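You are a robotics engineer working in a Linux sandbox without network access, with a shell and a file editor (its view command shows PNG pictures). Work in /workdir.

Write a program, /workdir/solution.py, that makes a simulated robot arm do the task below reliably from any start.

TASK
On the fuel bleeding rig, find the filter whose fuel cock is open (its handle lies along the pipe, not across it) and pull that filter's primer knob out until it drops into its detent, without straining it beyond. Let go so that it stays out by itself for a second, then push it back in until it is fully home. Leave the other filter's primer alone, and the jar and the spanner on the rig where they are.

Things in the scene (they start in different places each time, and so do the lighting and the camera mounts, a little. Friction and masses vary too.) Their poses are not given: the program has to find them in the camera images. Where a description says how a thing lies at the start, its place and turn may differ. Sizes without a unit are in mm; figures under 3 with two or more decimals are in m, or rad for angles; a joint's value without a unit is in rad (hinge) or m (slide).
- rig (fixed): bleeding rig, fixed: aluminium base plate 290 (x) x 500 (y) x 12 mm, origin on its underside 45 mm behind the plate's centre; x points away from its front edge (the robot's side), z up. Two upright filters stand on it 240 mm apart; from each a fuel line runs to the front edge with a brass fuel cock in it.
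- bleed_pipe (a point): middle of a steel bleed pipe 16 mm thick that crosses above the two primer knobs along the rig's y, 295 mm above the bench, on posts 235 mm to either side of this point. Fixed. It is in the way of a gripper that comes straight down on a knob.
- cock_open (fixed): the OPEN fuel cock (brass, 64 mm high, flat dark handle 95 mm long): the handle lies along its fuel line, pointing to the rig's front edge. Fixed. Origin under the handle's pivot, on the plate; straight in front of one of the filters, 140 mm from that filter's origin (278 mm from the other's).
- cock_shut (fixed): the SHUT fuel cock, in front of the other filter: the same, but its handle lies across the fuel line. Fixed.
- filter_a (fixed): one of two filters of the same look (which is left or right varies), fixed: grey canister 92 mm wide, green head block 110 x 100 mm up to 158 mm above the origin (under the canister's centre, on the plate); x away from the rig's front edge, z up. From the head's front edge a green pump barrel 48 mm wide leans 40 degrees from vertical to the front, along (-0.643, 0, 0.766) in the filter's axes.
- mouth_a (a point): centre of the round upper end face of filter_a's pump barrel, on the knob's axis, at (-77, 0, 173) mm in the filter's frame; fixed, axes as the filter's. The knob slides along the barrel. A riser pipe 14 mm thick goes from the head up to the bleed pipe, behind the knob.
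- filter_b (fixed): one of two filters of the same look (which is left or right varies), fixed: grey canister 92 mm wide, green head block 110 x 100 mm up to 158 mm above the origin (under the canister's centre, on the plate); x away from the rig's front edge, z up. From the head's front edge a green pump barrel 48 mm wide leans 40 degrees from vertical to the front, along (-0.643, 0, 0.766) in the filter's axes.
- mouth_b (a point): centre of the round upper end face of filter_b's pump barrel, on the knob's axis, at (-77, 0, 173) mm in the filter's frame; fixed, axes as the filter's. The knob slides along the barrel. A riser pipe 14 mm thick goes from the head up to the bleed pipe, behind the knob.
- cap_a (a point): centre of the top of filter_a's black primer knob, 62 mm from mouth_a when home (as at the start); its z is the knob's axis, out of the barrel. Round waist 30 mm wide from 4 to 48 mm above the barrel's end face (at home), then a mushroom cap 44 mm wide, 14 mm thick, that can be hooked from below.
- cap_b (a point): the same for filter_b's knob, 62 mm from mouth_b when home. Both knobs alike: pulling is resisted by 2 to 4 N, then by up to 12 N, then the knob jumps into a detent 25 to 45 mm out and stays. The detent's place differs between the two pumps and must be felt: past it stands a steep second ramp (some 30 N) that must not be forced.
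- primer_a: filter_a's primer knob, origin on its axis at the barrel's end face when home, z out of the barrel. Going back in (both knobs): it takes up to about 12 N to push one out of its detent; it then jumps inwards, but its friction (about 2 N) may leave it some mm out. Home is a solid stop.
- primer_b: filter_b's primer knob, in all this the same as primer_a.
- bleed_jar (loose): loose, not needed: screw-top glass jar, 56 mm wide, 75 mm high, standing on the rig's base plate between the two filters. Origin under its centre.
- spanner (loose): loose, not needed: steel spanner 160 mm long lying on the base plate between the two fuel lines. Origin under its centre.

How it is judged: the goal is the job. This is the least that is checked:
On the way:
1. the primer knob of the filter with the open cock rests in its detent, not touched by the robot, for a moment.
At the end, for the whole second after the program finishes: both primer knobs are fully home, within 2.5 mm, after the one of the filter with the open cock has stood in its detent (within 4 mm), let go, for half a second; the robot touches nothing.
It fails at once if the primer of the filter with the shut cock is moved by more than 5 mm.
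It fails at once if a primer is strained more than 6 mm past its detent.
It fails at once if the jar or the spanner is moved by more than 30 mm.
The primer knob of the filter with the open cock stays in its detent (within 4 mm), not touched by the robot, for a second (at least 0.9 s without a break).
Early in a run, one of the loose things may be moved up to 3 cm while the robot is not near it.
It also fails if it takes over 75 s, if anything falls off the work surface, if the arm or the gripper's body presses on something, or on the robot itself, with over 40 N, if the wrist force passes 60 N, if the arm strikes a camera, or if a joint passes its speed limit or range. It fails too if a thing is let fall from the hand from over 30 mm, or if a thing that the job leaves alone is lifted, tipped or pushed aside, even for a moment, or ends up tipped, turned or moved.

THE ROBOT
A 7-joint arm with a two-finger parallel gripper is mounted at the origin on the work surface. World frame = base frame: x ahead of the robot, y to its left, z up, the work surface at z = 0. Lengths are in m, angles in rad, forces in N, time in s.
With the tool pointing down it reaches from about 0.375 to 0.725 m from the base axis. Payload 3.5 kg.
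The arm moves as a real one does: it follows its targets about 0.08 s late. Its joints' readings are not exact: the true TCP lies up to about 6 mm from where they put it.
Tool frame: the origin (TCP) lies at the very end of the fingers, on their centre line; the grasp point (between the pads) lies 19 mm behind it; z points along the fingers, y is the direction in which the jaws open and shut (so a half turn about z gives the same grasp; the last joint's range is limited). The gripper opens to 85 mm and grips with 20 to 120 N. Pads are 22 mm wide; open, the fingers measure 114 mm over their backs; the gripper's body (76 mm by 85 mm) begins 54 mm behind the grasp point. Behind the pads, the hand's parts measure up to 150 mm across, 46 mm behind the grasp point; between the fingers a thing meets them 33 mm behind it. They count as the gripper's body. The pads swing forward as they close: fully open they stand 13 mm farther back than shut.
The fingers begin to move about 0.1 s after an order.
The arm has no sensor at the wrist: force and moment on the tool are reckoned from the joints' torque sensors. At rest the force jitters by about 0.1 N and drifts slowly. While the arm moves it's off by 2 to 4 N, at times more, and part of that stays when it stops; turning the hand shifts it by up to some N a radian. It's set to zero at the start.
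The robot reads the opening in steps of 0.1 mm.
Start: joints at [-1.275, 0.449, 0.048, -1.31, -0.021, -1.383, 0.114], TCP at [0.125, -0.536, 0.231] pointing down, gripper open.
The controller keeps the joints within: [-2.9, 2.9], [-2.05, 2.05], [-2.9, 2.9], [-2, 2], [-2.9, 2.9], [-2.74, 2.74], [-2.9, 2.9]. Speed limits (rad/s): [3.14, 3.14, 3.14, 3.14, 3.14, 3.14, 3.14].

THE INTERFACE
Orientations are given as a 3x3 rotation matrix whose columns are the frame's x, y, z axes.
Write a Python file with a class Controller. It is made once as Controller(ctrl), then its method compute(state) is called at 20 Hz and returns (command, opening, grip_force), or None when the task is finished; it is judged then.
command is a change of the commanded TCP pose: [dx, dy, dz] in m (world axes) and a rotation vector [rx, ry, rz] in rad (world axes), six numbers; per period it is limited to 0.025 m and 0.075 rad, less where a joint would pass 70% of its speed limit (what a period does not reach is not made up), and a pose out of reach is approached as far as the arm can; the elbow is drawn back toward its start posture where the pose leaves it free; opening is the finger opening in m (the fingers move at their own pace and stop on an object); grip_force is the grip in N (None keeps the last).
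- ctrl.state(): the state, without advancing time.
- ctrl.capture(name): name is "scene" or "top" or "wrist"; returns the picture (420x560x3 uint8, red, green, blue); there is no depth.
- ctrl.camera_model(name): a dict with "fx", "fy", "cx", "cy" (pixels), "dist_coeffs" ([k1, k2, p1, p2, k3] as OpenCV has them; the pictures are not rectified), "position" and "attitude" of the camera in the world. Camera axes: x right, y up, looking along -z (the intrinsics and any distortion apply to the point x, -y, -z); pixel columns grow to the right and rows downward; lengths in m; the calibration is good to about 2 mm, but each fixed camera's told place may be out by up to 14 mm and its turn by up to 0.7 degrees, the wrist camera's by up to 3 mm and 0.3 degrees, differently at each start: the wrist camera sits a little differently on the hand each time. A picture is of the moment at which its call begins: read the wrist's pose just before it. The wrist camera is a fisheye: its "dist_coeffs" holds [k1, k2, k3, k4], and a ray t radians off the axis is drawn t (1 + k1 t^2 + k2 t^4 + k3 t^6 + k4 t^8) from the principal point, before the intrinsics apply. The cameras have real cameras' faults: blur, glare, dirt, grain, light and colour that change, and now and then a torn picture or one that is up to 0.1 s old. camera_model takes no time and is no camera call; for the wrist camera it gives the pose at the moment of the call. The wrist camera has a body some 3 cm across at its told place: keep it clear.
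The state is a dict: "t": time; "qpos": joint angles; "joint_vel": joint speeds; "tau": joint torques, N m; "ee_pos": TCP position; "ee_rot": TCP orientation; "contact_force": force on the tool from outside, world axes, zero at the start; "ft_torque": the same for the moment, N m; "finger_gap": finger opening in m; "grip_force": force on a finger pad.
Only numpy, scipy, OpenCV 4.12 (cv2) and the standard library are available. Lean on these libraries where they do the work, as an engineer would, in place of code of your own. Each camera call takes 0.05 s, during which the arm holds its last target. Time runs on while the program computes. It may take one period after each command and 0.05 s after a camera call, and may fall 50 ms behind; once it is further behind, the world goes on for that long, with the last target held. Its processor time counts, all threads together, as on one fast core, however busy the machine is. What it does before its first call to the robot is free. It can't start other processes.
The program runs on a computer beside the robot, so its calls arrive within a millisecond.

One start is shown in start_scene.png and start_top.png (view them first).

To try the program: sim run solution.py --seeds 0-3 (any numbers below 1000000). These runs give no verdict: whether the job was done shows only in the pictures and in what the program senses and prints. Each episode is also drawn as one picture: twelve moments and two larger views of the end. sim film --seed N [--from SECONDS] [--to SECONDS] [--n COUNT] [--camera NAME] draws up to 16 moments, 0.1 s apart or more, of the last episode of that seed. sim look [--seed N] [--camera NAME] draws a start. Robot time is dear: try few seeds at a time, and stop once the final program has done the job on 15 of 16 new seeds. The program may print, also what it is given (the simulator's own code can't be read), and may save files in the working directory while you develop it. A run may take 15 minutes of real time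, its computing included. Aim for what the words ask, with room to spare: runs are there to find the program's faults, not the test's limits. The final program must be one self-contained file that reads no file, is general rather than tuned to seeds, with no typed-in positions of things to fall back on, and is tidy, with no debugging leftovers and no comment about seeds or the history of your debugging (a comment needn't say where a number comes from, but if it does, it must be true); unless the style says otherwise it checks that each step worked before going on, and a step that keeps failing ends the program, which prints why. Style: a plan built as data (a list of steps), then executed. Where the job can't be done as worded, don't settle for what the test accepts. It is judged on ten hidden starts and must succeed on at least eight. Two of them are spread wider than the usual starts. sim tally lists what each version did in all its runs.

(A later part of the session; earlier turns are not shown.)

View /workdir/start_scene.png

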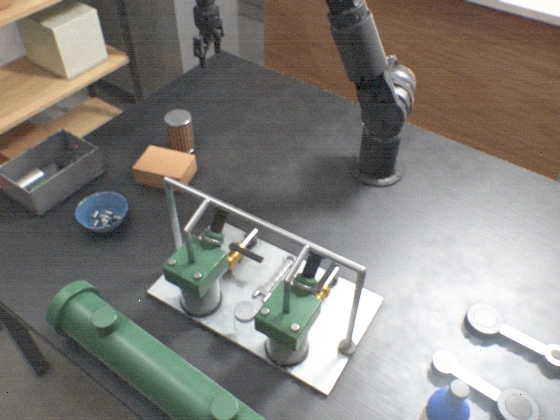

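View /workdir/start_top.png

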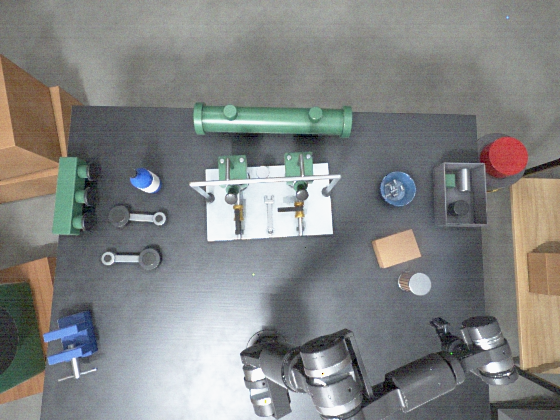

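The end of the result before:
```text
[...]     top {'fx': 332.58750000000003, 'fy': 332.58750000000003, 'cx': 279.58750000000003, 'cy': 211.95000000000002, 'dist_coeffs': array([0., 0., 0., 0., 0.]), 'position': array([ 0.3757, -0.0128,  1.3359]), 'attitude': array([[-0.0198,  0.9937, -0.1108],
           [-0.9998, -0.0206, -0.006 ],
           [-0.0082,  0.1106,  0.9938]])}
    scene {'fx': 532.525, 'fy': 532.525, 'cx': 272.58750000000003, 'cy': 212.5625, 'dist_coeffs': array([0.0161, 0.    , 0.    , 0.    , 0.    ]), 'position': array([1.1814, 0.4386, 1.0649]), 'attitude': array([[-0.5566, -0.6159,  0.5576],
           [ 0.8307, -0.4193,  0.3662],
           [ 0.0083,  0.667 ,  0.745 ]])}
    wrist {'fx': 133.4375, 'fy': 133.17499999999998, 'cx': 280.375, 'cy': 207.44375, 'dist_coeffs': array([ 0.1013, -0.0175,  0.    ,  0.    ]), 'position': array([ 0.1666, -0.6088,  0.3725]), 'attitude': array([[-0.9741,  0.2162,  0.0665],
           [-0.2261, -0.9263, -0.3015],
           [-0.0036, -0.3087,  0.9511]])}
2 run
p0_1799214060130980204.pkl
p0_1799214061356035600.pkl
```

```bash
cd /workdir; cat > dev/rect.py <<'E'
import numpy as np,cv2,pickle,glob
def proj(m,P):
    c=(P-m['position'])@m['attitude']; x=c[...,0]/-c[...,2]; y=-c[...,1]/-c[...,2]
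    r2=x*x+y*y; k=1+m['dist_coeffs'][0]*r2
    return np.stack([m['fx']*x*k+m['cx'],m['fy']*y*k+m['cy']],-1)
rows=[]
for f in sorted(glob.glob('data/p0*')):
    d=pickle.load(open(f,'rb')); m,ims=d['top']; im=np.mean(ims,0).astype(np.uint8)
    row=[]
    for z in (0.012,0.17,0.295):
        X,Y=np.meshgrid(0.85-np.arange(500)*.001,0.32-np.arange(640)*.001,indexing='ij')
        uv=proj(m,np.stack([X,Y,0*X+z],-1)).astype(np.float32)
        row.append(cv2.remap(im,uv[...,0],uv[...,1],cv2.INTER_CUBIC))
    rows.append(np.hstack(row))
cv2.imwrite('/tmp/a.png',np.vstack(rows)[...,::-1])
E
python3 dev/rect.py
mkdir -p looks; for s in $(seq 100 123); do p=$(sim look --seed $s --camera top | awk '{print $2}'); mv $p looks/top_$s.png; done
python3 -c "
import cv2,numpy as np
I=[cv2.resize(cv2.imread('looks/top_%d.png'%s)[110:280,170:380],None,fx=1.5,fy=1.5) for s in range(100,124)]
cv2.imwrite('/tmp/b.png',np.vstack([np.hstack(I[i:i+6]) for i in range(0,24,6)]))"
```

View /tmp/a.png

View /tmp/b.png

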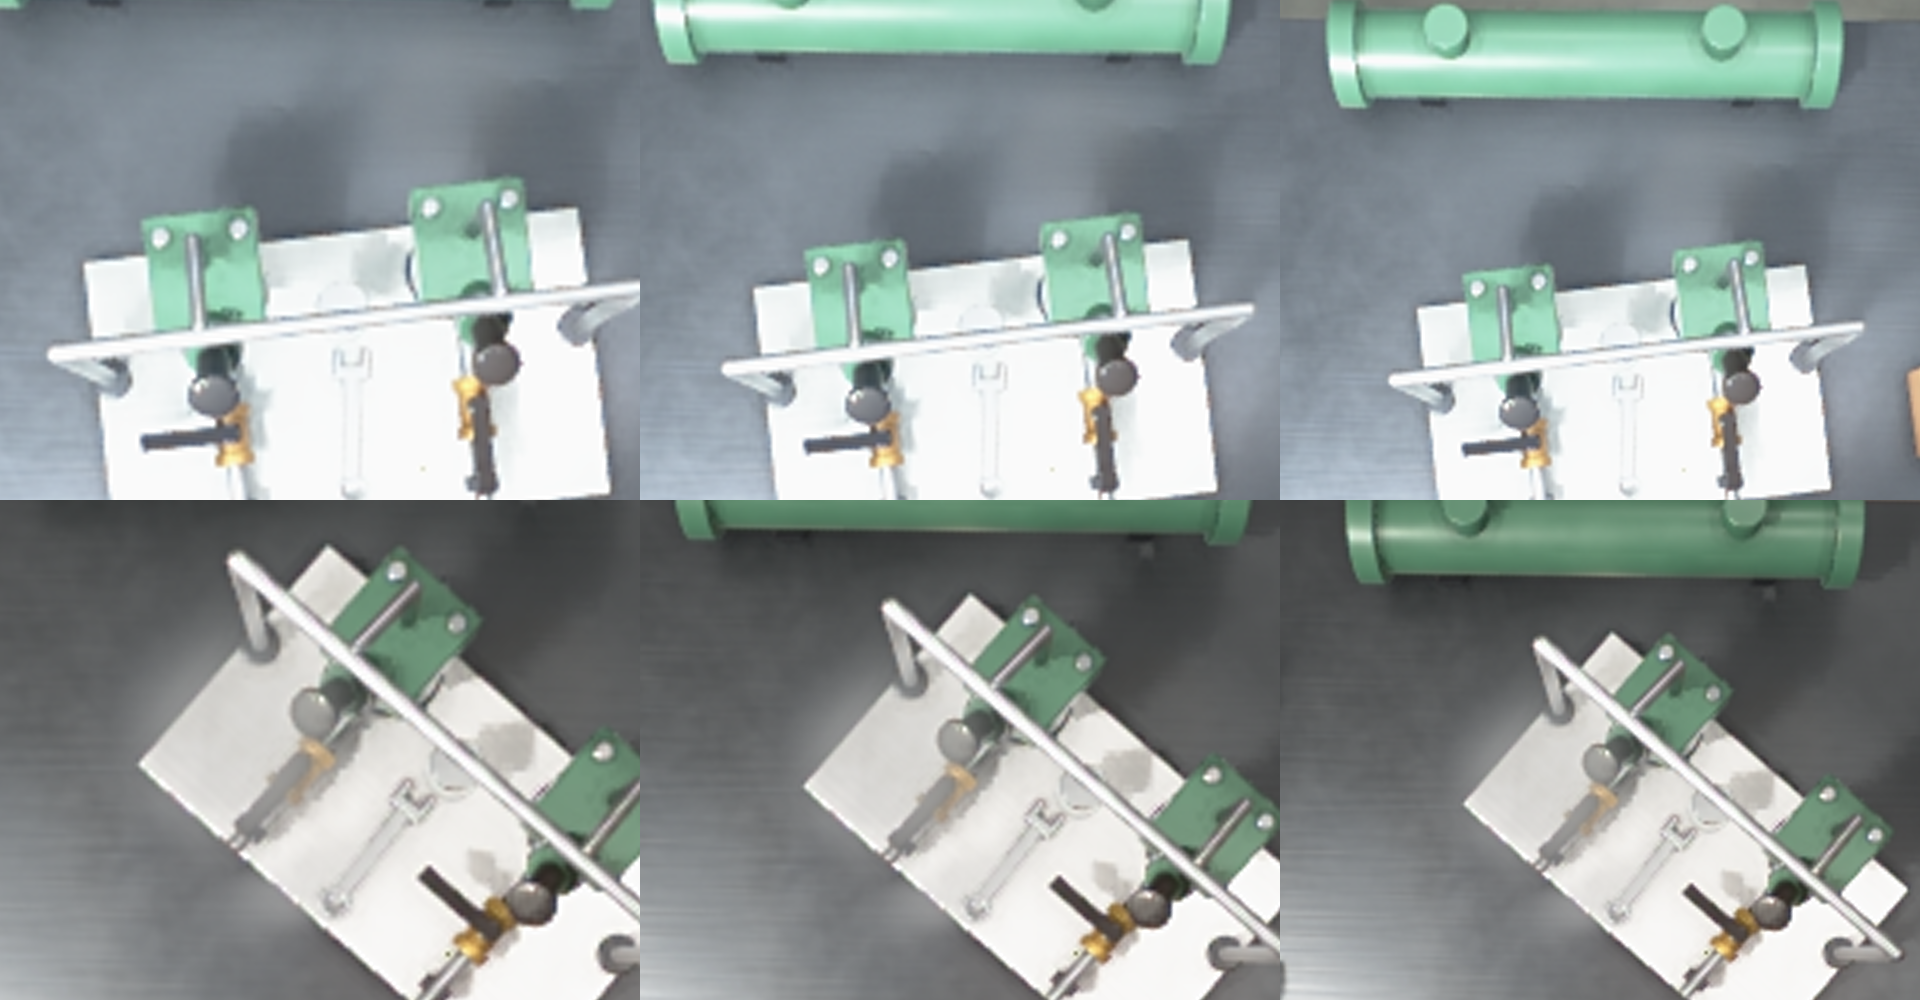

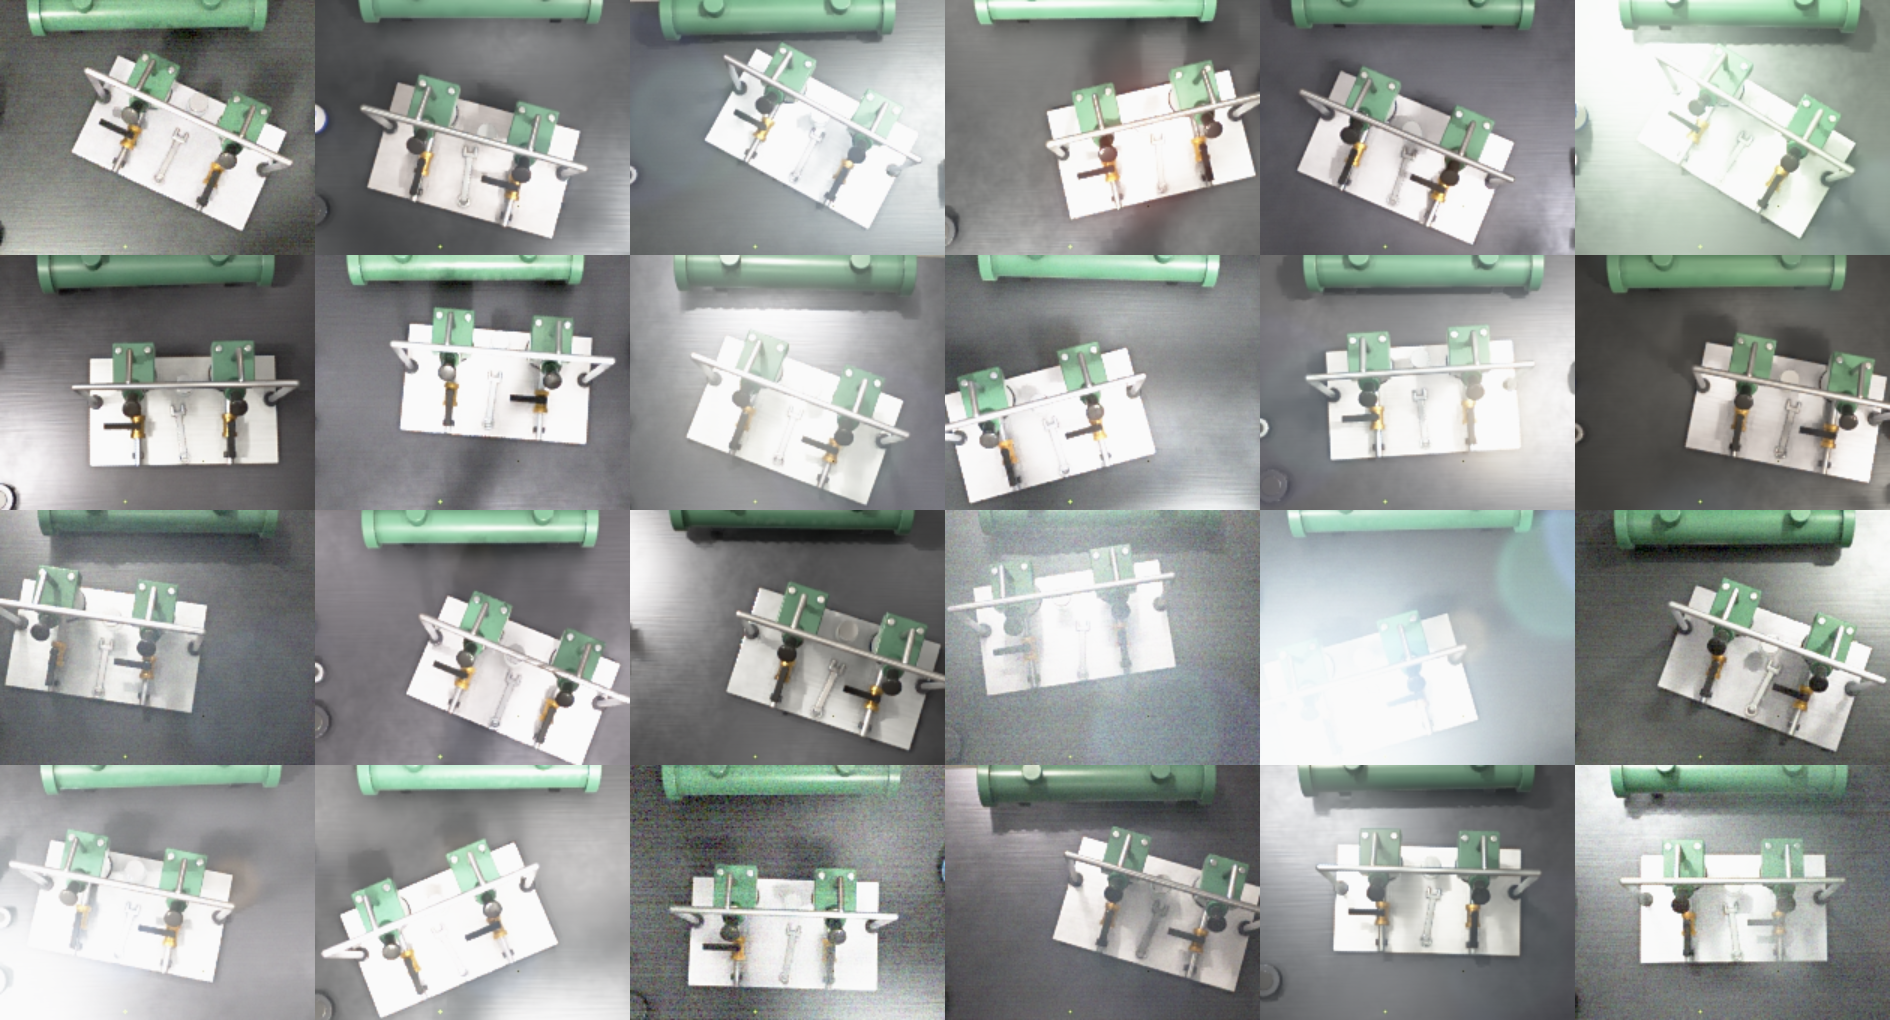

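```bash
cd /workdir; for s in $(seq 100 123); do p=$(sim look --seed $s --camera scene | awk '{print $2}'); mv $p looks/scene_$s.png; done
cat > dev/coarse.py <<'E'
import numpy as np,cv2
from scipy import ndimage
def project(m,P,fish=False):
    c=(P-m['position'])@m['attitude']; x,y,z=c[...,0],-c[...,1],-c[...,2]
    k=m['dist_coeffs']
    if len(k)==4:
        r=np.hypot(x,y)+1e-12; t=np.arctan2(r,z); s=t*(1+k[0]*t**2+k[1]*t**4+k[2]*t**6+k[3]*t**8)/r
    else:
        r2=(x*x+y*y)/z**2; s=(1+k[0]*r2+k[1]*r2**2+k[4]*r2**3)/z
    return np.stack([m['fx']*x*s+m['cx'],m['fy']*y*s+m['cy']],-1)
def Rz(a): return np.array([[np.cos(a),-np.sin(a),0],[np.sin(a),np.cos(a),0],[0,0,1]])
FX=0.055
def features(im,fine,wide):
    f=im.astype(np.float32); r,g,b=cv2.split(f)
    out=[]
    for ch,floor in (((r+g+b)/3,6.),(g-(r+b)/2,3.),(r-b,8.)):
        d=cv2.GaussianBlur(ch,(0,0),fine)-cv2.GaussianBlur(ch,(0,0),wide)
        out.append(np.tanh(d/np.sqrt(cv2.GaussianBlur(d*d,(0,0),wide*1.5)+floor**2)))
    return out
def template():
    T=[]
    def add(ch,z,w,pts): T.append((ch,z,w/len(pts),np.array(pts)))
    def rect(x0,x1,y0,y1,n=8):
        xs=np.linspace(x0,x1,n);ys=np.linspace(y0,y1,2*n)
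        return [(x,y) for x in xs for y in (y0,y1)]+[(x0,y) for y in ys]
    add(0,.012,1.5,rect(-.178,.088,-.238,.238)); add(0,.012,-1.5,rect(-.202,.112,-.262,.262))
    add(1,.17,1.5,[(FX+x,s+y) for s in(-.12,.12) for x in(-.03,0,.03) for y in(-.035,-.02,.02,.035)])
    add(1,.17,-1,[(FX+x,s+y) for s in(-.12,.12) for x in(-.03,0,.03) for y in(-.075,.075)])
    add(0,.295,.5,[(-.018,y) for y in np.linspace(-.23,.23,16)])
    add(0,.22,-.5,[(FX-.107,s) for s in(-.12,.12)])
    add(2,.045,.5,[(FX-.14+x,s) for s in(-.12,.12) for x in (-.02,.02)])
    return T
C=.005; XS=np.arange(.25,.9,C); YS=np.arange(-.45,.45,C); YAWS=np.radians(np.arange(-70,71,2.5)); PAD=70
def votes(m,im):
    px=m['fx']/np.linalg.norm(m['position']-[.55,0,.1])
    F=features(im,.005*px,.03*px)
    X,Y=np.meshgrid(XS[0]+C*np.arange(-PAD,len(XS)+PAD),YS[0]+C*np.arange(-PAD,len(YS)+PAD),indexing='ij')
    S=np.zeros((len(YAWS),len(XS),len(YS)),np.float32)
    for ch,z,w,pts in template():
        uv=project(m,np.stack([X,Y,0*X+z],-1)).astype(np.float32)
        M=w*cv2.remap(F[ch],uv[...,0],uv[...,1],cv2.INTER_LINEAR)
        for k,a in enumerate(YAWS):
            for i,j in np.rint(pts@Rz(a)[:2,:2].T/C).astype(int)+PAD:
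                S[k]+=M[i:i+len(XS),j:j+len(YS)]
    return S
def best(S):
    k,i,j=np.unravel_index(S.argmax(),S.shape); return np.array([XS[i],YS[j],YAWS[k]]),S.max()
if __name__=='__main__':
    import pickle,glob,time
    np.set_printoptions(precision=3,suppress=True)
    for f in sorted(glob.glob('data/p0*')):
        d=pickle.load(open(f,'rb'))
        for n in('top','scene'): 
            t=time.time();print(n,best(votes(d[n][0],d[n][1][0])),time.time()-t)
    for s in range(100,124):
        print(s,*[best(votes(d[n][0],cv2.imread('looks/%s_%d.png'%(n,s))[...,::-1])) for n in('top','scene')])
E
python3 dev/coarse.py
python3 -c "
import cv2,numpy as np
I=[cv2.imread('looks/scene_%d.png'%s)[100:420,90:410] for s in range(100,124)]
cv2.imwrite('/tmp/b.png',np.vstack([np.hstack(I[i:i+6]) for i in range(0,24,6)]))"
```

View /tmp/b.png

```text
top (array([ 0.515, -0.02 ,  0.131]), np.float32(4.575994)) 0.1100468635559082
scene (array([ 0.545, -0.03 ,  0.131]), np.float32(3.792944)) 0.10697412490844727
top (array([ 0.56 , -0.13 , -0.698]), np.float32(4.54934)) 0.0928947925567627
scene (array([ 0.54 , -0.125, -0.698]), np.float32(4.461276)) 0.10642337799072266
100 (array([ 0.6  , -0.085, -0.436]), np.float32(4.335585)) (array([ 0.605, -0.08 , -0.393]), np.float32(3.6551218))
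101 (array([ 0.56 , -0.025, -0.305]), np.float32(4.7987137)) (array([ 0.555,  0.025, -0.262]), np.float32(3.316421))
102 (array([ 0.625, -0.095, -0.524]), np.float32(4.422064)) (array([ 0.6 , -0.09, -0.48]), np.float32(4.493112))
103 (array([ 0.61 , -0.125,  0.218]), np.float32(4.741267)) (array([ 0.57 , -0.125,  0.218]), np.float32(3.9189806))
104 (array([ 0.565,  0.   , -0.436]), np.float32(4.582804)) (array([ 0.515,  0.015, -0.393]), np.float32(4.0067425))
105 (array([ 0.605, -0.075, -0.567]), np.float32(3.9698832)) (array([ 0.59 , -0.005, -0.524]), np.float32(3.747397))
106 (array([ 0.58 , -0.075,  0.   ]), np.float32(4.6848946)) (array([ 0.54 , -0.045,  0.   ]), np.float32(4.4819164))
107 (array([ 0.655, -0.08 , -0.087]), np.float32(4.631648)) (array([ 0.6  , -0.065, -0.044]), np.float32(3.9547806))
108 (array([ 0.55 , -0.05 , -0.393]), np.float32(4.4361253)) (array([ 0.555,  0.005, -0.349]), np.float32(4.352027))
109 (array([0.545, 0.14 , 0.262]), np.float32(4.5405016)) (array([0.495, 0.165, 0.262]), np.float32(3.0438557))
110 (array([ 0.605, -0.015,  0.044]), np.float32(4.477176)) (array([0.595, 0.035, 0.087]), np.float32(3.703938))
111 (array([ 0.57 , -0.16 , -0.218]), np.float32(4.4515147)) (array([ 0.565, -0.13 , -0.131]), np.float32(2.5932124))
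112 (array([ 0.635,  0.115, -0.131]), np.float32(4.589898)) (array([ 0.575,  0.16 , -0.131]), np.float32(3.1464255))
113 (array([ 0.535, -0.135, -0.436]), np.float32(4.479356)) (array([ 0.55 , -0.09 , -0.393]), np.float32(3.4860494))
114 (array([ 0.56 , -0.145, -0.305]), np.float32(4.331942)) (array([ 0.525, -0.11 , -0.305]), np.float32(3.2057543))
115 (array([0.68 , 0.07 , 0.131]), np.float32(3.887267)) (array([0.645, 0.105, 0.175]), np.float32(3.72237))
116 (array([0.51 , 0.125, 0.218]), np.float32(2.151825)) (array([0.475, 0.115, 0.262]), np.float32(3.4844134))
117 (array([ 0.57 , -0.115, -0.349]), np.float32(4.781767)) (array([ 0.585, -0.07 , -0.349]), np.float32(4.348448))
118 (array([ 0.605,  0.055, -0.175]), np.float32(3.9218738)) (array([ 0.58 ,  0.1  , -0.262]), np.float32(2.9148495))
119 (array([0.555, 0.07 , 0.393]), np.float32(4.6585217)) (array([0.525, 0.135, 0.393]), np.float32(2.940526))
120 (array([ 0.54 ,  0.   , -0.044]), np.float32(4.6698666)) (array([0.5  , 0.025, 0.   ]), np.float32(3.3979669))
121 (array([ 0.595, -0.175, -0.305]), np.float32(4.590206)) (array([ 0.605, -0.145, -0.305]), np.float32(3.5355825))
122 (array([ 0.635, -0.04 , -0.044]), np.float32(4.5491343)) (array([ 0.605,  0.005, -0.044]), np.float32(3.1707232))
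123 (array([ 0.61 , -0.015,  0.   ]), np.float32(4.7529945)) (array([0.595, 0.005, 0.087]), np.float32(3.1498737))
```

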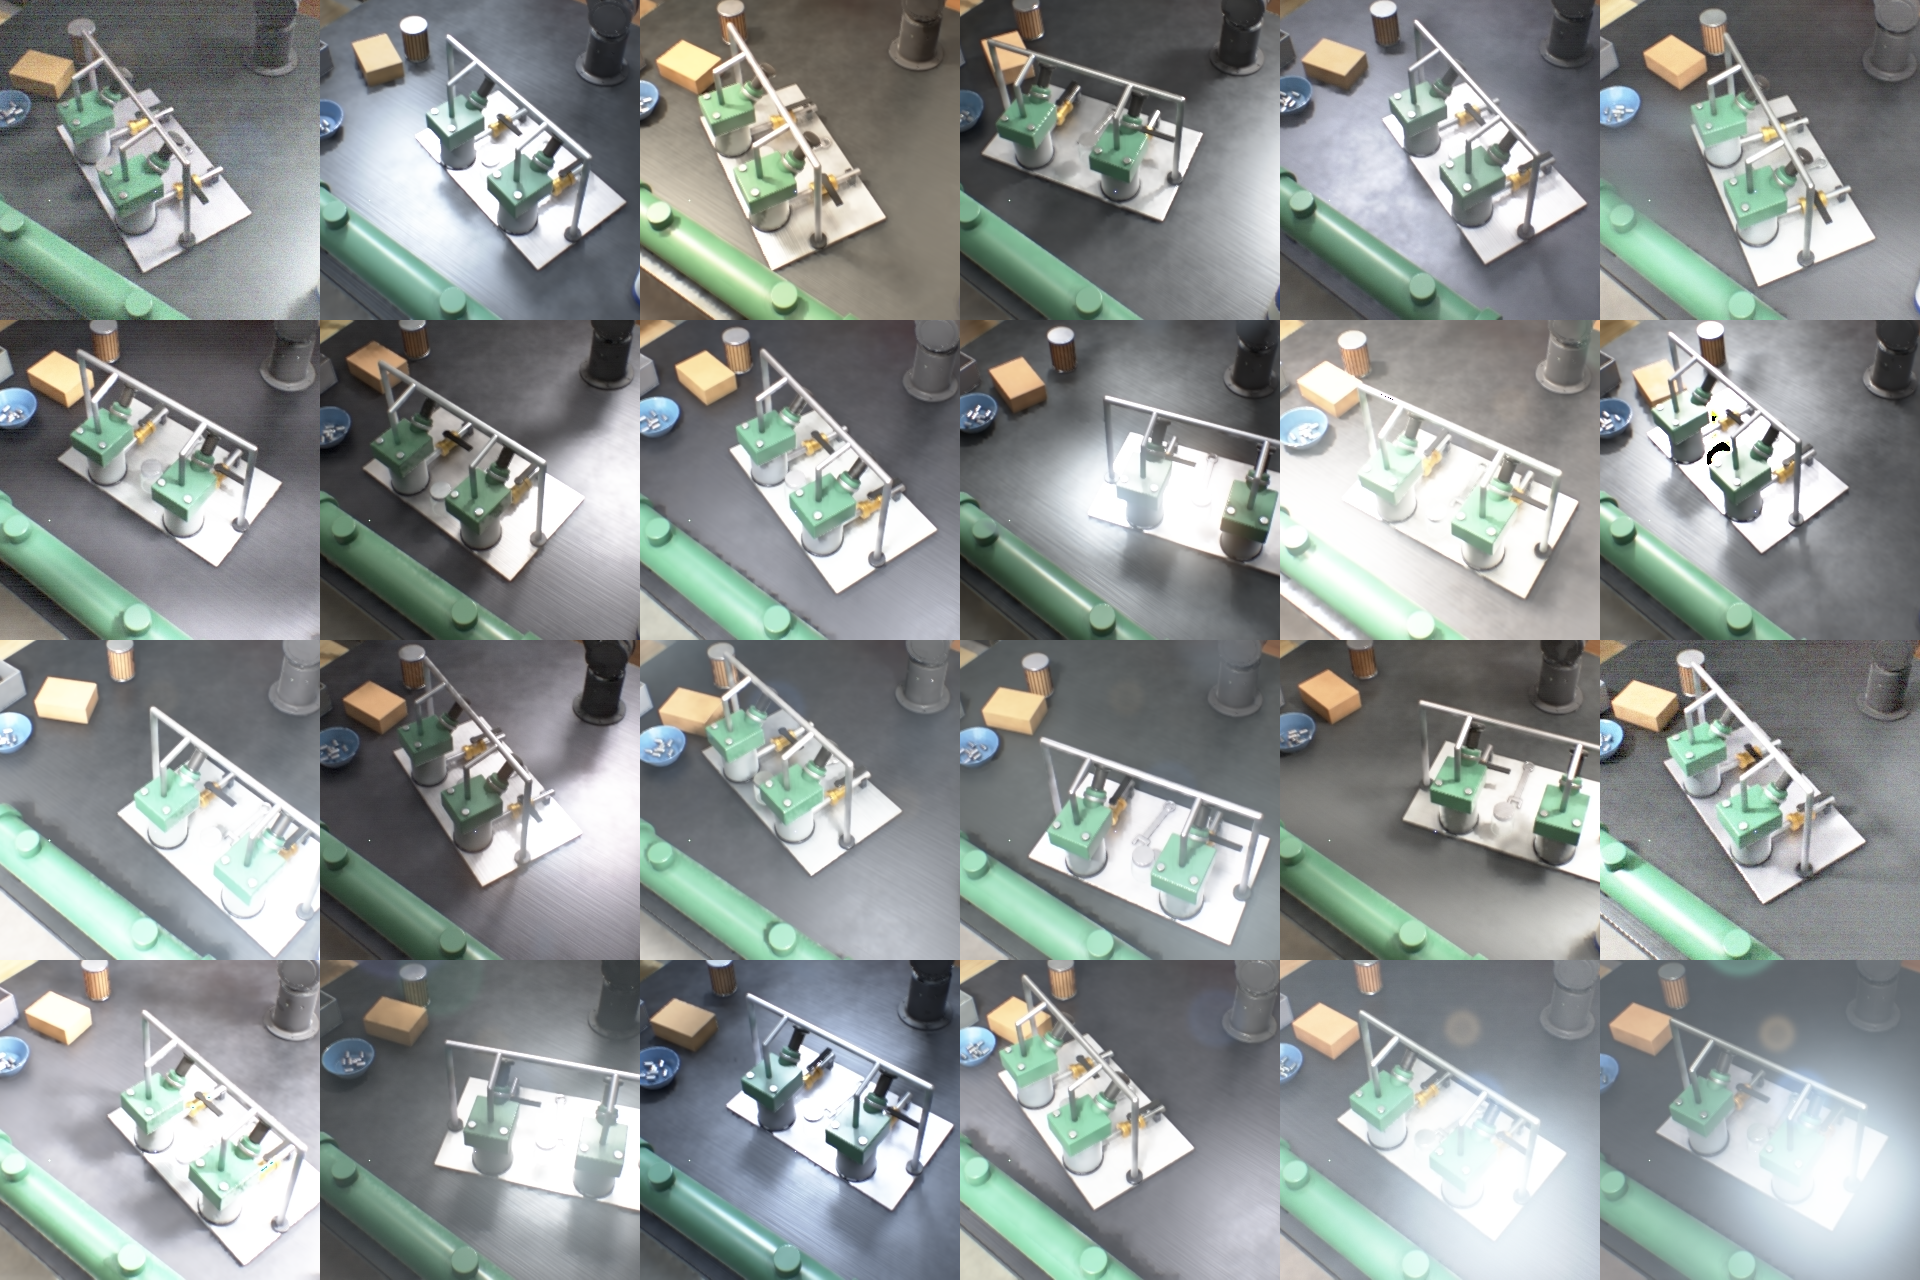

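```bash
cd /workdir; { sed '/^if __name__/,$d' dev/coarse.py; cat <<'E'
import pickle,time
from scipy.spatial.transform import Rotation as Rot
def toolR(yaw,tilt):
    return Rz(yaw)@np.array([[np.cos(tilt),0,np.sin(tilt)],[0,-1,0],[np.sin(tilt),0,-np.cos(tilt)]])
class Controller:
    def __init__(s,c): s.c=c; s.g=s.run(); s.log=[]; s.shots=[]; s.op=.085
    def compute(s,st):
        s.st=st; s.log.append(st)
        try: return next(s.g),s.op,None
        except StopIteration:
            pickle.dump((s.log,s.shots,s.rig),open('/workdir/data/p1_%d.pkl'%time.time_ns(),'wb')); return None
    def move(s,p,R,v=.25,w=.8):
        p0,R0=s.st['ee_pos'],s.st['ee_rot']; rv=Rot.from_matrix(R@R0.T).as_rotvec(); d=p-p0
        n=int(max(np.linalg.norm(d)/v,np.linalg.norm(rv)/w,.3)*1.5*20)
        u=np.linspace(0,1,n+1); u=u*u*(3-2*u)
        for du in np.diff(u): yield np.r_[d*du,rv*du]
        for _ in range(8): yield np.zeros(6)
        print(s.st['t'],'err',s.st['ee_pos']-p,Rot.from_matrix(R@s.st['ee_rot'].T).as_rotvec(),'q',s.st['qpos'],'F',s.st['contact_force'])
    def shot(s):
        s.shots.append((s.c.state(),s.c.camera_model('wrist'),[s.c.capture('wrist') for _ in range(2)]))
    def run(s):
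        np.set_printoptions(precision=4,suppress=True)
        r=np.mean([best(votes(s.c.camera_model(n),s.c.capture(n)))[0] for n in('top','scene')],0); s.rig=r; print(r)
        W=lambda p:Rz(r[2])@p+[r[0],r[1],0]
        yield from s.move(np.array([.2,-.5,.38]),toolR(-1.2,0.2))
        yield from s.move(np.array([.42,-.3,.42]),toolR(-.6,0.4))
        yield from s.move(W([-.14,0,.38]),toolR(r[2],0.35)); s.shot()
        cap=np.array([FX-.117,-.12,.2325]); ax=np.array([-.643,0,.766])
        for d,t in((.11,.5),(.11,.7),(.05,.7),(.05,.5)):
            yield from s.move(W(cap+d*ax),toolR(r[2],t)); s.shot()
E
} > dev/probe1.py; sim run dev/probe1.py --seeds 1
```

```text
seed 1: ran (11.36 s, 0.16 s of it while the program computed)
  peaks (forces smoothed over 0.04 s; joint_speed as a share of its limit): {'wrist_N': 1.97, 'joint_speed': 0.29}
  printed:
    [ 0.53   -0.025   0.1309]
    1.6583 err [-0.0017 -0.0004  0.0018] [ 0.0033 -0.005   0.    ] q [-1.1362  0.2379  0.082  -1.2153 -0.0534 -1.4907  0.1401] F [1.1579 1.7592 0.8916]
    3.8583 err [ 0.0001  0.     -0.0005] [-0.0012  0.0001 -0.0001] q [-0.6632  0.0211  0.1811 -1.4166 -0.05   -1.3075  0.1205] F [ 1.049   5.4242 -1.2697]
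    5.8083 err [-0.0009 -0.0015 -0.0009] [-0.0007 -0.0018  0.0036] q [-0.1949 -0.2284  0.135  -1.7171  0.0976 -1.3089 -0.1943] F [-0.1832  4.2713  1.9691]
    7.1083 err [0.0009 0.0006 0.001 ] [ 0.0014  0.0018 -0.0022] q [-0.2473 -0.098  -0.1722 -1.7895  0.2789 -1.0304 -0.6491] F [0.8905 6.1599 1.9987]
    8.0583 err [ 0.0002  0.0004 -0.0003] [ 0.0011 -0.0009 -0.0015] q [-0.2443 -0.1671 -0.2622 -1.9098  0.4745 -0.8657 -0.8615] F [0.8474 4.2533 2.5667]
    9.0083 err [-0.0005 -0.001   0.0005] [-0.0008  0.0015  0.003 ] q [-0.2214 -0.0502 -0.2543 -1.9398  0.5659 -0.7284 -0.9344] F [-0.9554  5.8211  0.5531]
    9.9583 err [ 0.0008  0.0024 -0.0006] [-0.0026 -0.0007 -0.0031] q [-0.1963  0.011  -0.1819 -1.8206  0.3118 -0.8913 -0.6565] F [-1.3284  5.3165  1.1437]
seed 1 drawn, picture: /workdir/pics/film_3_1.png
1 run
```

```bash
cd /workdir; cat > dev/kin.py <<'E'
import pickle,glob,numpy as np,cv2
from scipy.spatial.transform import Rotation as Rot
from scipy.optimize import least_squares
log,shots,rig=pickle.load(open(sorted(glob.glob('data/p1*'))[0],'rb'))
I=[s[2][0][...,::-1] for s in shots]; I.append(I[0]*0)
cv2.imwrite('/tmp/a.png',np.vstack([np.hstack(I[:3]),np.hstack(I[3:])]))
import itertools
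def fk(q,sg,off):
    R=np.eye(3);p=np.zeros(3);A=[]
    for i in range(7):
        A.append(R.copy())
        ax=np.array([0,0,1.]) if i%2==0 else np.array([0,1.,0])
        R=R@Rot.from_rotvec(ax*sg[i]*q[i]).as_matrix()
    A.append(R); return A
L=log[::8]
res=[]
for sg in itertools.product([1,-1],repeat=7):
    D=[fk(s['qpos'],sg,0)[-1].T@s['ee_rot'] for s in L]
    res.append((np.std(D,0).sum(),sg,D[0]))
res.sort(key=lambda r:r[0]); np.set_printoptions(precision=4,suppress=True); print(res[:3])
sg=res[0][1]
M=[];b=[]
for s in log:
    A=fk(s['qpos'],sg,0); M.append(np.hstack([A[0][:,2:],A[2][:,[0,2]],A[4][:,[0,2]],A[6][:,[0,1,2]]])); b.append(s['ee_pos'])
x,r,_,_=np.linalg.lstsq(np.vstack(M),np.hstack(b),rcond=None);print(x,r)
E
python3 dev/kin.py
```

View /tmp/a.png

View /workdir/pics/film_3_1.png

```text
[(np.float64(1.5512495660647023e-15), (1, 1, 1, -1, 1, -1, 1), array([[-1.,  0., -0.],
       [-0., -1.,  0.],
       [-0.,  0.,  1.]])), (np.float64(0.8819405216097035), (1, 1, 1, 1, 1, 1, 1), array([[-0.6257, -0.0283, -0.7795],
       [-0.0283, -0.9979,  0.0589],
       [-0.7795,  0.0589,  0.6236]])), (np.float64(1.0111485771122481), (1, 1, -1, -1, 1, -1, 1), array([[-0.9959, -0.0907,  0.0053],
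       [ 0.0909, -0.9949,  0.0435],
       [ 0.0013,  0.0438,  0.999 ]]))]
[ 0.2933  0.0073  0.4167  0.063   0.3748  0.0043 -0.0535  0.3027] [0.0039]
```

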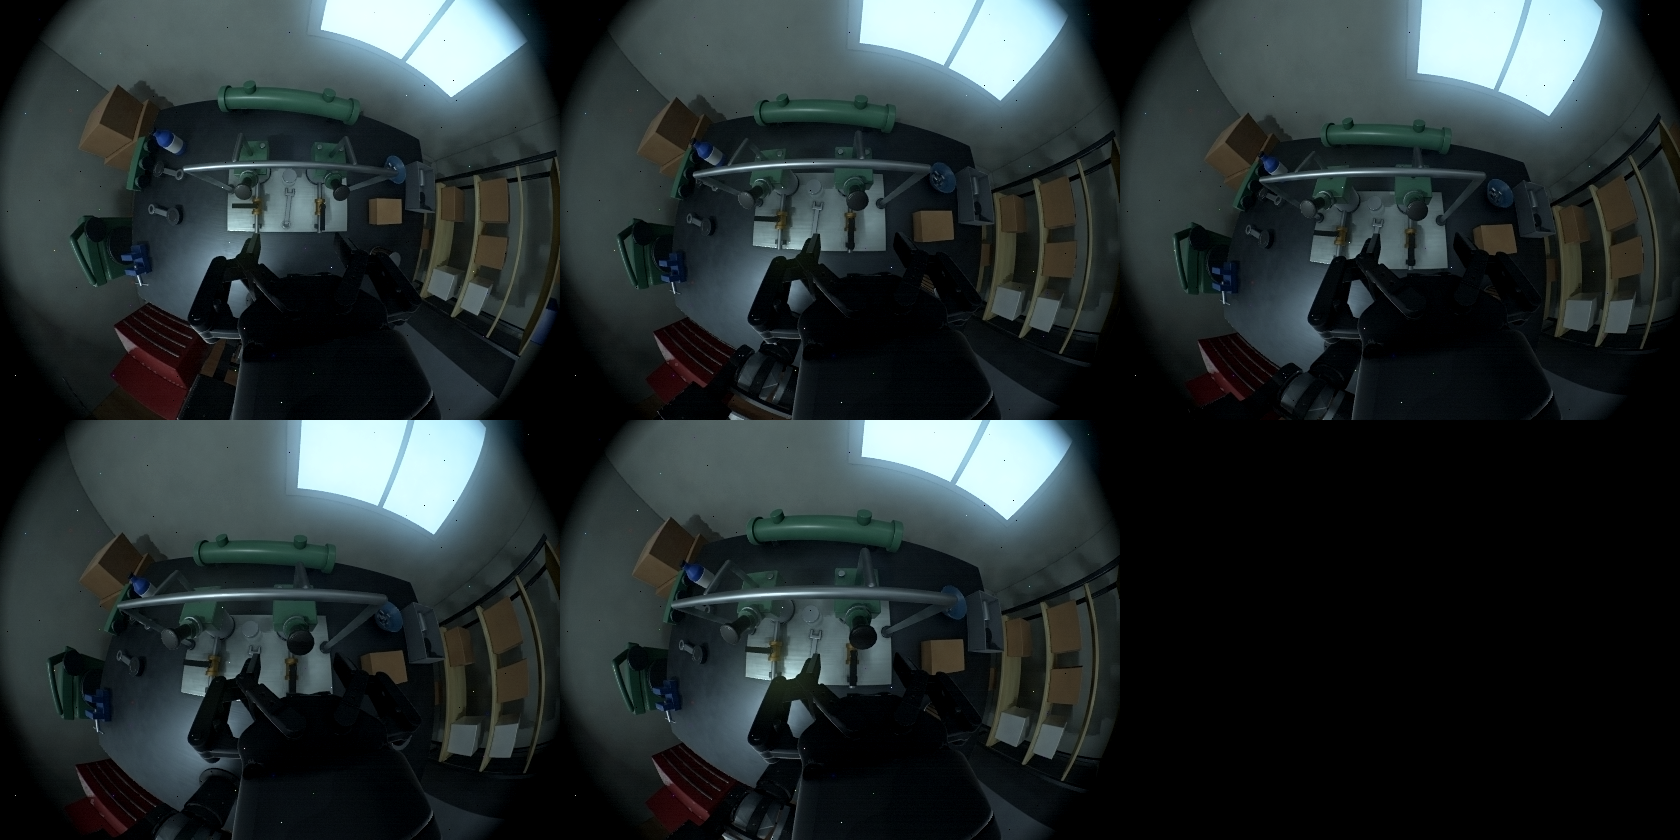

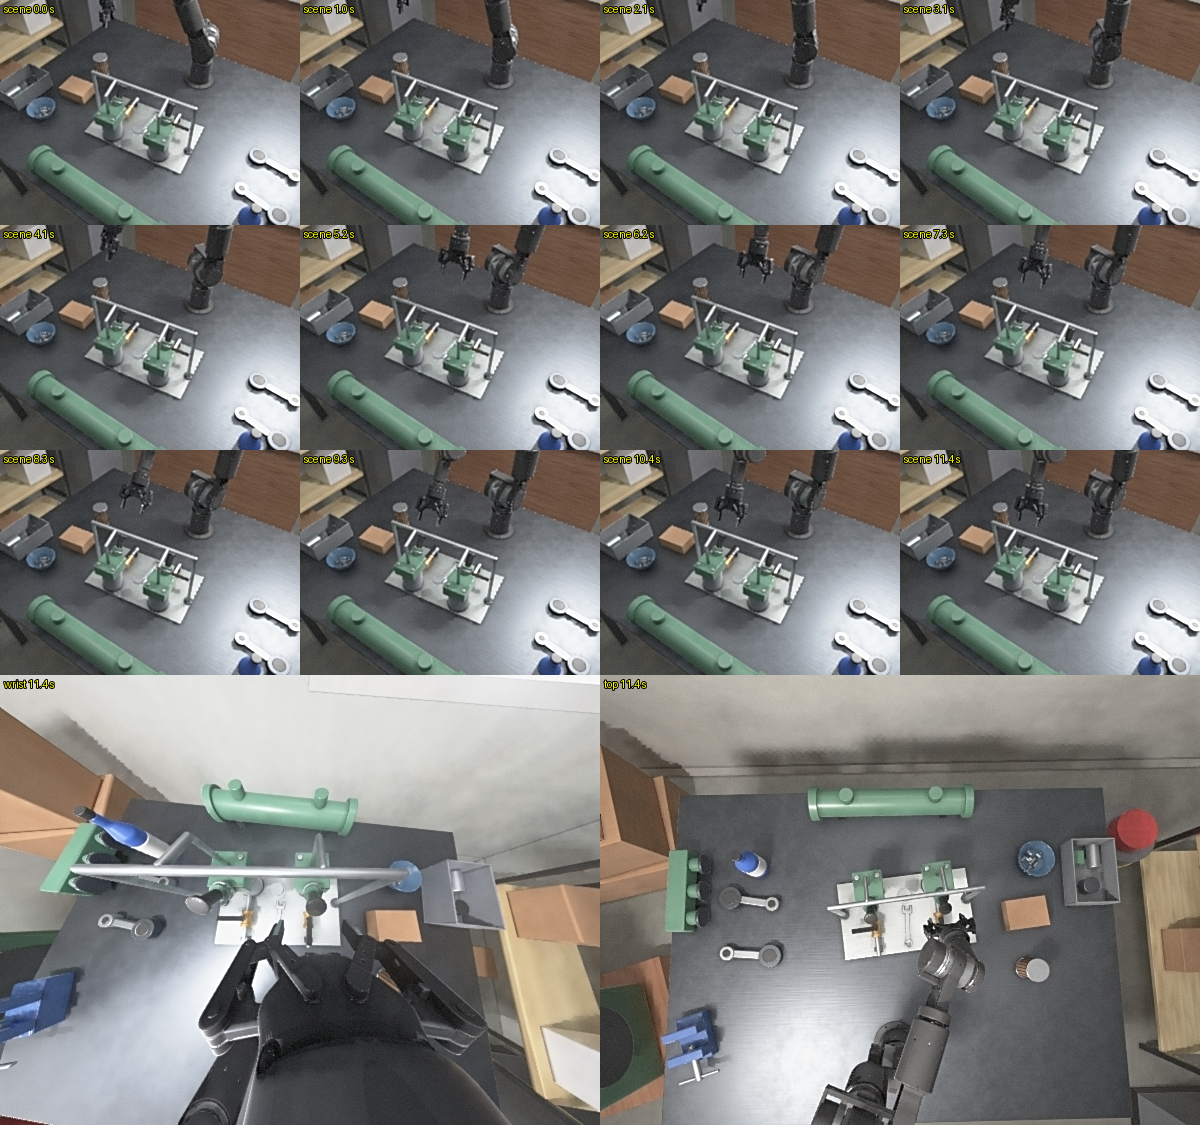

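```bash
cd /workdir; cat > dev/kin2.py <<'E'
import pickle,glob,numpy as np,cv2
from scipy.spatial.transform import Rotation as Rot
log,shots,rig=pickle.load(open(sorted(glob.glob('data/p1*'))[0],'rb'))
g=lambda im:(255*(im/255.)**.55).astype(np.uint8)
I=[cv2.resize(g(shots[k][2][0][110:290,160:400,::-1]),None,fx=4,fy=4,interpolation=cv2.INTER_CUBIC) for k in (0,2,3,4)]
cv2.imwrite('/tmp/a.png',np.vstack([np.hstack(I[:2]),np.hstack(I[2:])]))
sg=(1,1,1,-1,1,-1,1)
def fk(q):
    R=np.eye(3);A=[]
    for i in range(7):
        A.append(R.copy())
        ax=np.array([0,0,1.]) if i%2==0 else np.array([0,1.,0])
        R=R@Rot.from_rotvec(ax*sg[i]*q[i]).as_matrix()
    A.append(R); return A
M=[];b=[]
for s in log:
    A=fk(s['qpos']); M.append(np.hstack([A[0][:,2:],A[1][:,:2],A[2][:,[0,2]],A[3][:,:2],A[4][:,[0,2]],A[5][:,:2],A[6][:,[0,2]]])); b.append(s['ee_pos'])
np.set_printoptions(precision=4,suppress=True)
x,r,_,_=np.linalg.lstsq(np.vstack(M),np.hstack(b),rcond=None);print(x,r)
for s in log[130:200:2]: print(round(s['t'],2),s['contact_force'],s['ee_pos'])
E
python3 dev/kin2.py
```

View /tmp/a.png

```text
[ 0.2478 -0.      0.0709  0.      0.4157 -0.     -0.0679 -0.      0.3697
  0.     -0.0567 -0.      0.3207] [0.]
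6.86 [0.2889 6.9918 1.7969] [ 0.4153 -0.1604  0.3183]
6.96 [0.8169 6.923  2.2038] [ 0.4151 -0.1605  0.3181]
7.06 [1.3781 6.0673 1.9553] [ 0.4149 -0.1608  0.3178]
7.26 [0.1156 5.4728 2.3027] [ 0.4152 -0.1602  0.3175]
7.36 [-0.6645  3.4254  2.7934] [ 0.4166 -0.1581  0.3167]
7.46 [-2.0218  4.8197  0.959 ] [ 0.4174 -0.1557  0.3165]
7.56 [-0.0524  5.3389  2.0515] [ 0.4152 -0.1591  0.3162]
7.66 [0.9566 5.1044 0.7046] [ 0.4134 -0.1621  0.3155]
7.76 [1.565  5.5208 2.899 ] [ 0.4135 -0.162   0.3157]
7.86 [0.8161 5.006  2.3532] [ 0.414  -0.1615  0.3161]
7.96 [1.0123 4.1405 2.3151] [ 0.4142 -0.1611  0.3163]
8.06 [0.8474 4.2533 2.5667] [ 0.4143 -0.1609  0.3164]
8.26 [-2.0042  4.2787  3.4508] [ 0.4156 -0.1607  0.3162]
8.36 [-3.3352  3.2726  3.4395] [ 0.4222 -0.1605  0.3083]
8.46 [-2.7322  5.0795  3.0012] [ 0.4333 -0.1593  0.2943]
8.56 [-1.7924  5.0482  2.466 ] [ 0.4444 -0.1576  0.2804]
8.66 [-1.6874  4.6829  1.3622] [ 0.451  -0.1557  0.2725]
8.76 [-2.4321  5.4879  1.1259] [ 0.4532 -0.1533  0.2714]
8.86 [-2.4899  4.7687  2.7957] [ 0.453  -0.1541  0.2714]
8.96 [-2.1842  6.3814  0.5015] [ 0.452  -0.1566  0.2713]
9.16 [-0.382   4.8881  1.8862] [ 0.452  -0.1567  0.271 ]
9.26 [-1.5022  6.264   1.1831] [ 0.4503 -0.1581  0.2694]
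9.36 [-1.3468  4.8781  1.7998] [ 0.4506 -0.1576  0.2693]
9.46 [-0.0716  3.9487  1.0132] [ 0.4519 -0.1556  0.2696]
9.56 [-0.2096  4.3074  1.562 ] [ 0.4536 -0.1526  0.2695]
9.66 [0.2251 5.0619 2.3551] [ 0.4534 -0.1527  0.2695]
9.76 [-0.2047  5.978   2.3629] [ 0.4531 -0.1534  0.2698]
9.86 [-1.0006  5.5701  1.7697] [ 0.4531 -0.1535  0.27  ]
9.96 [-1.3284  5.3165  1.1437] [ 0.4531 -0.1539  0.2702]
```

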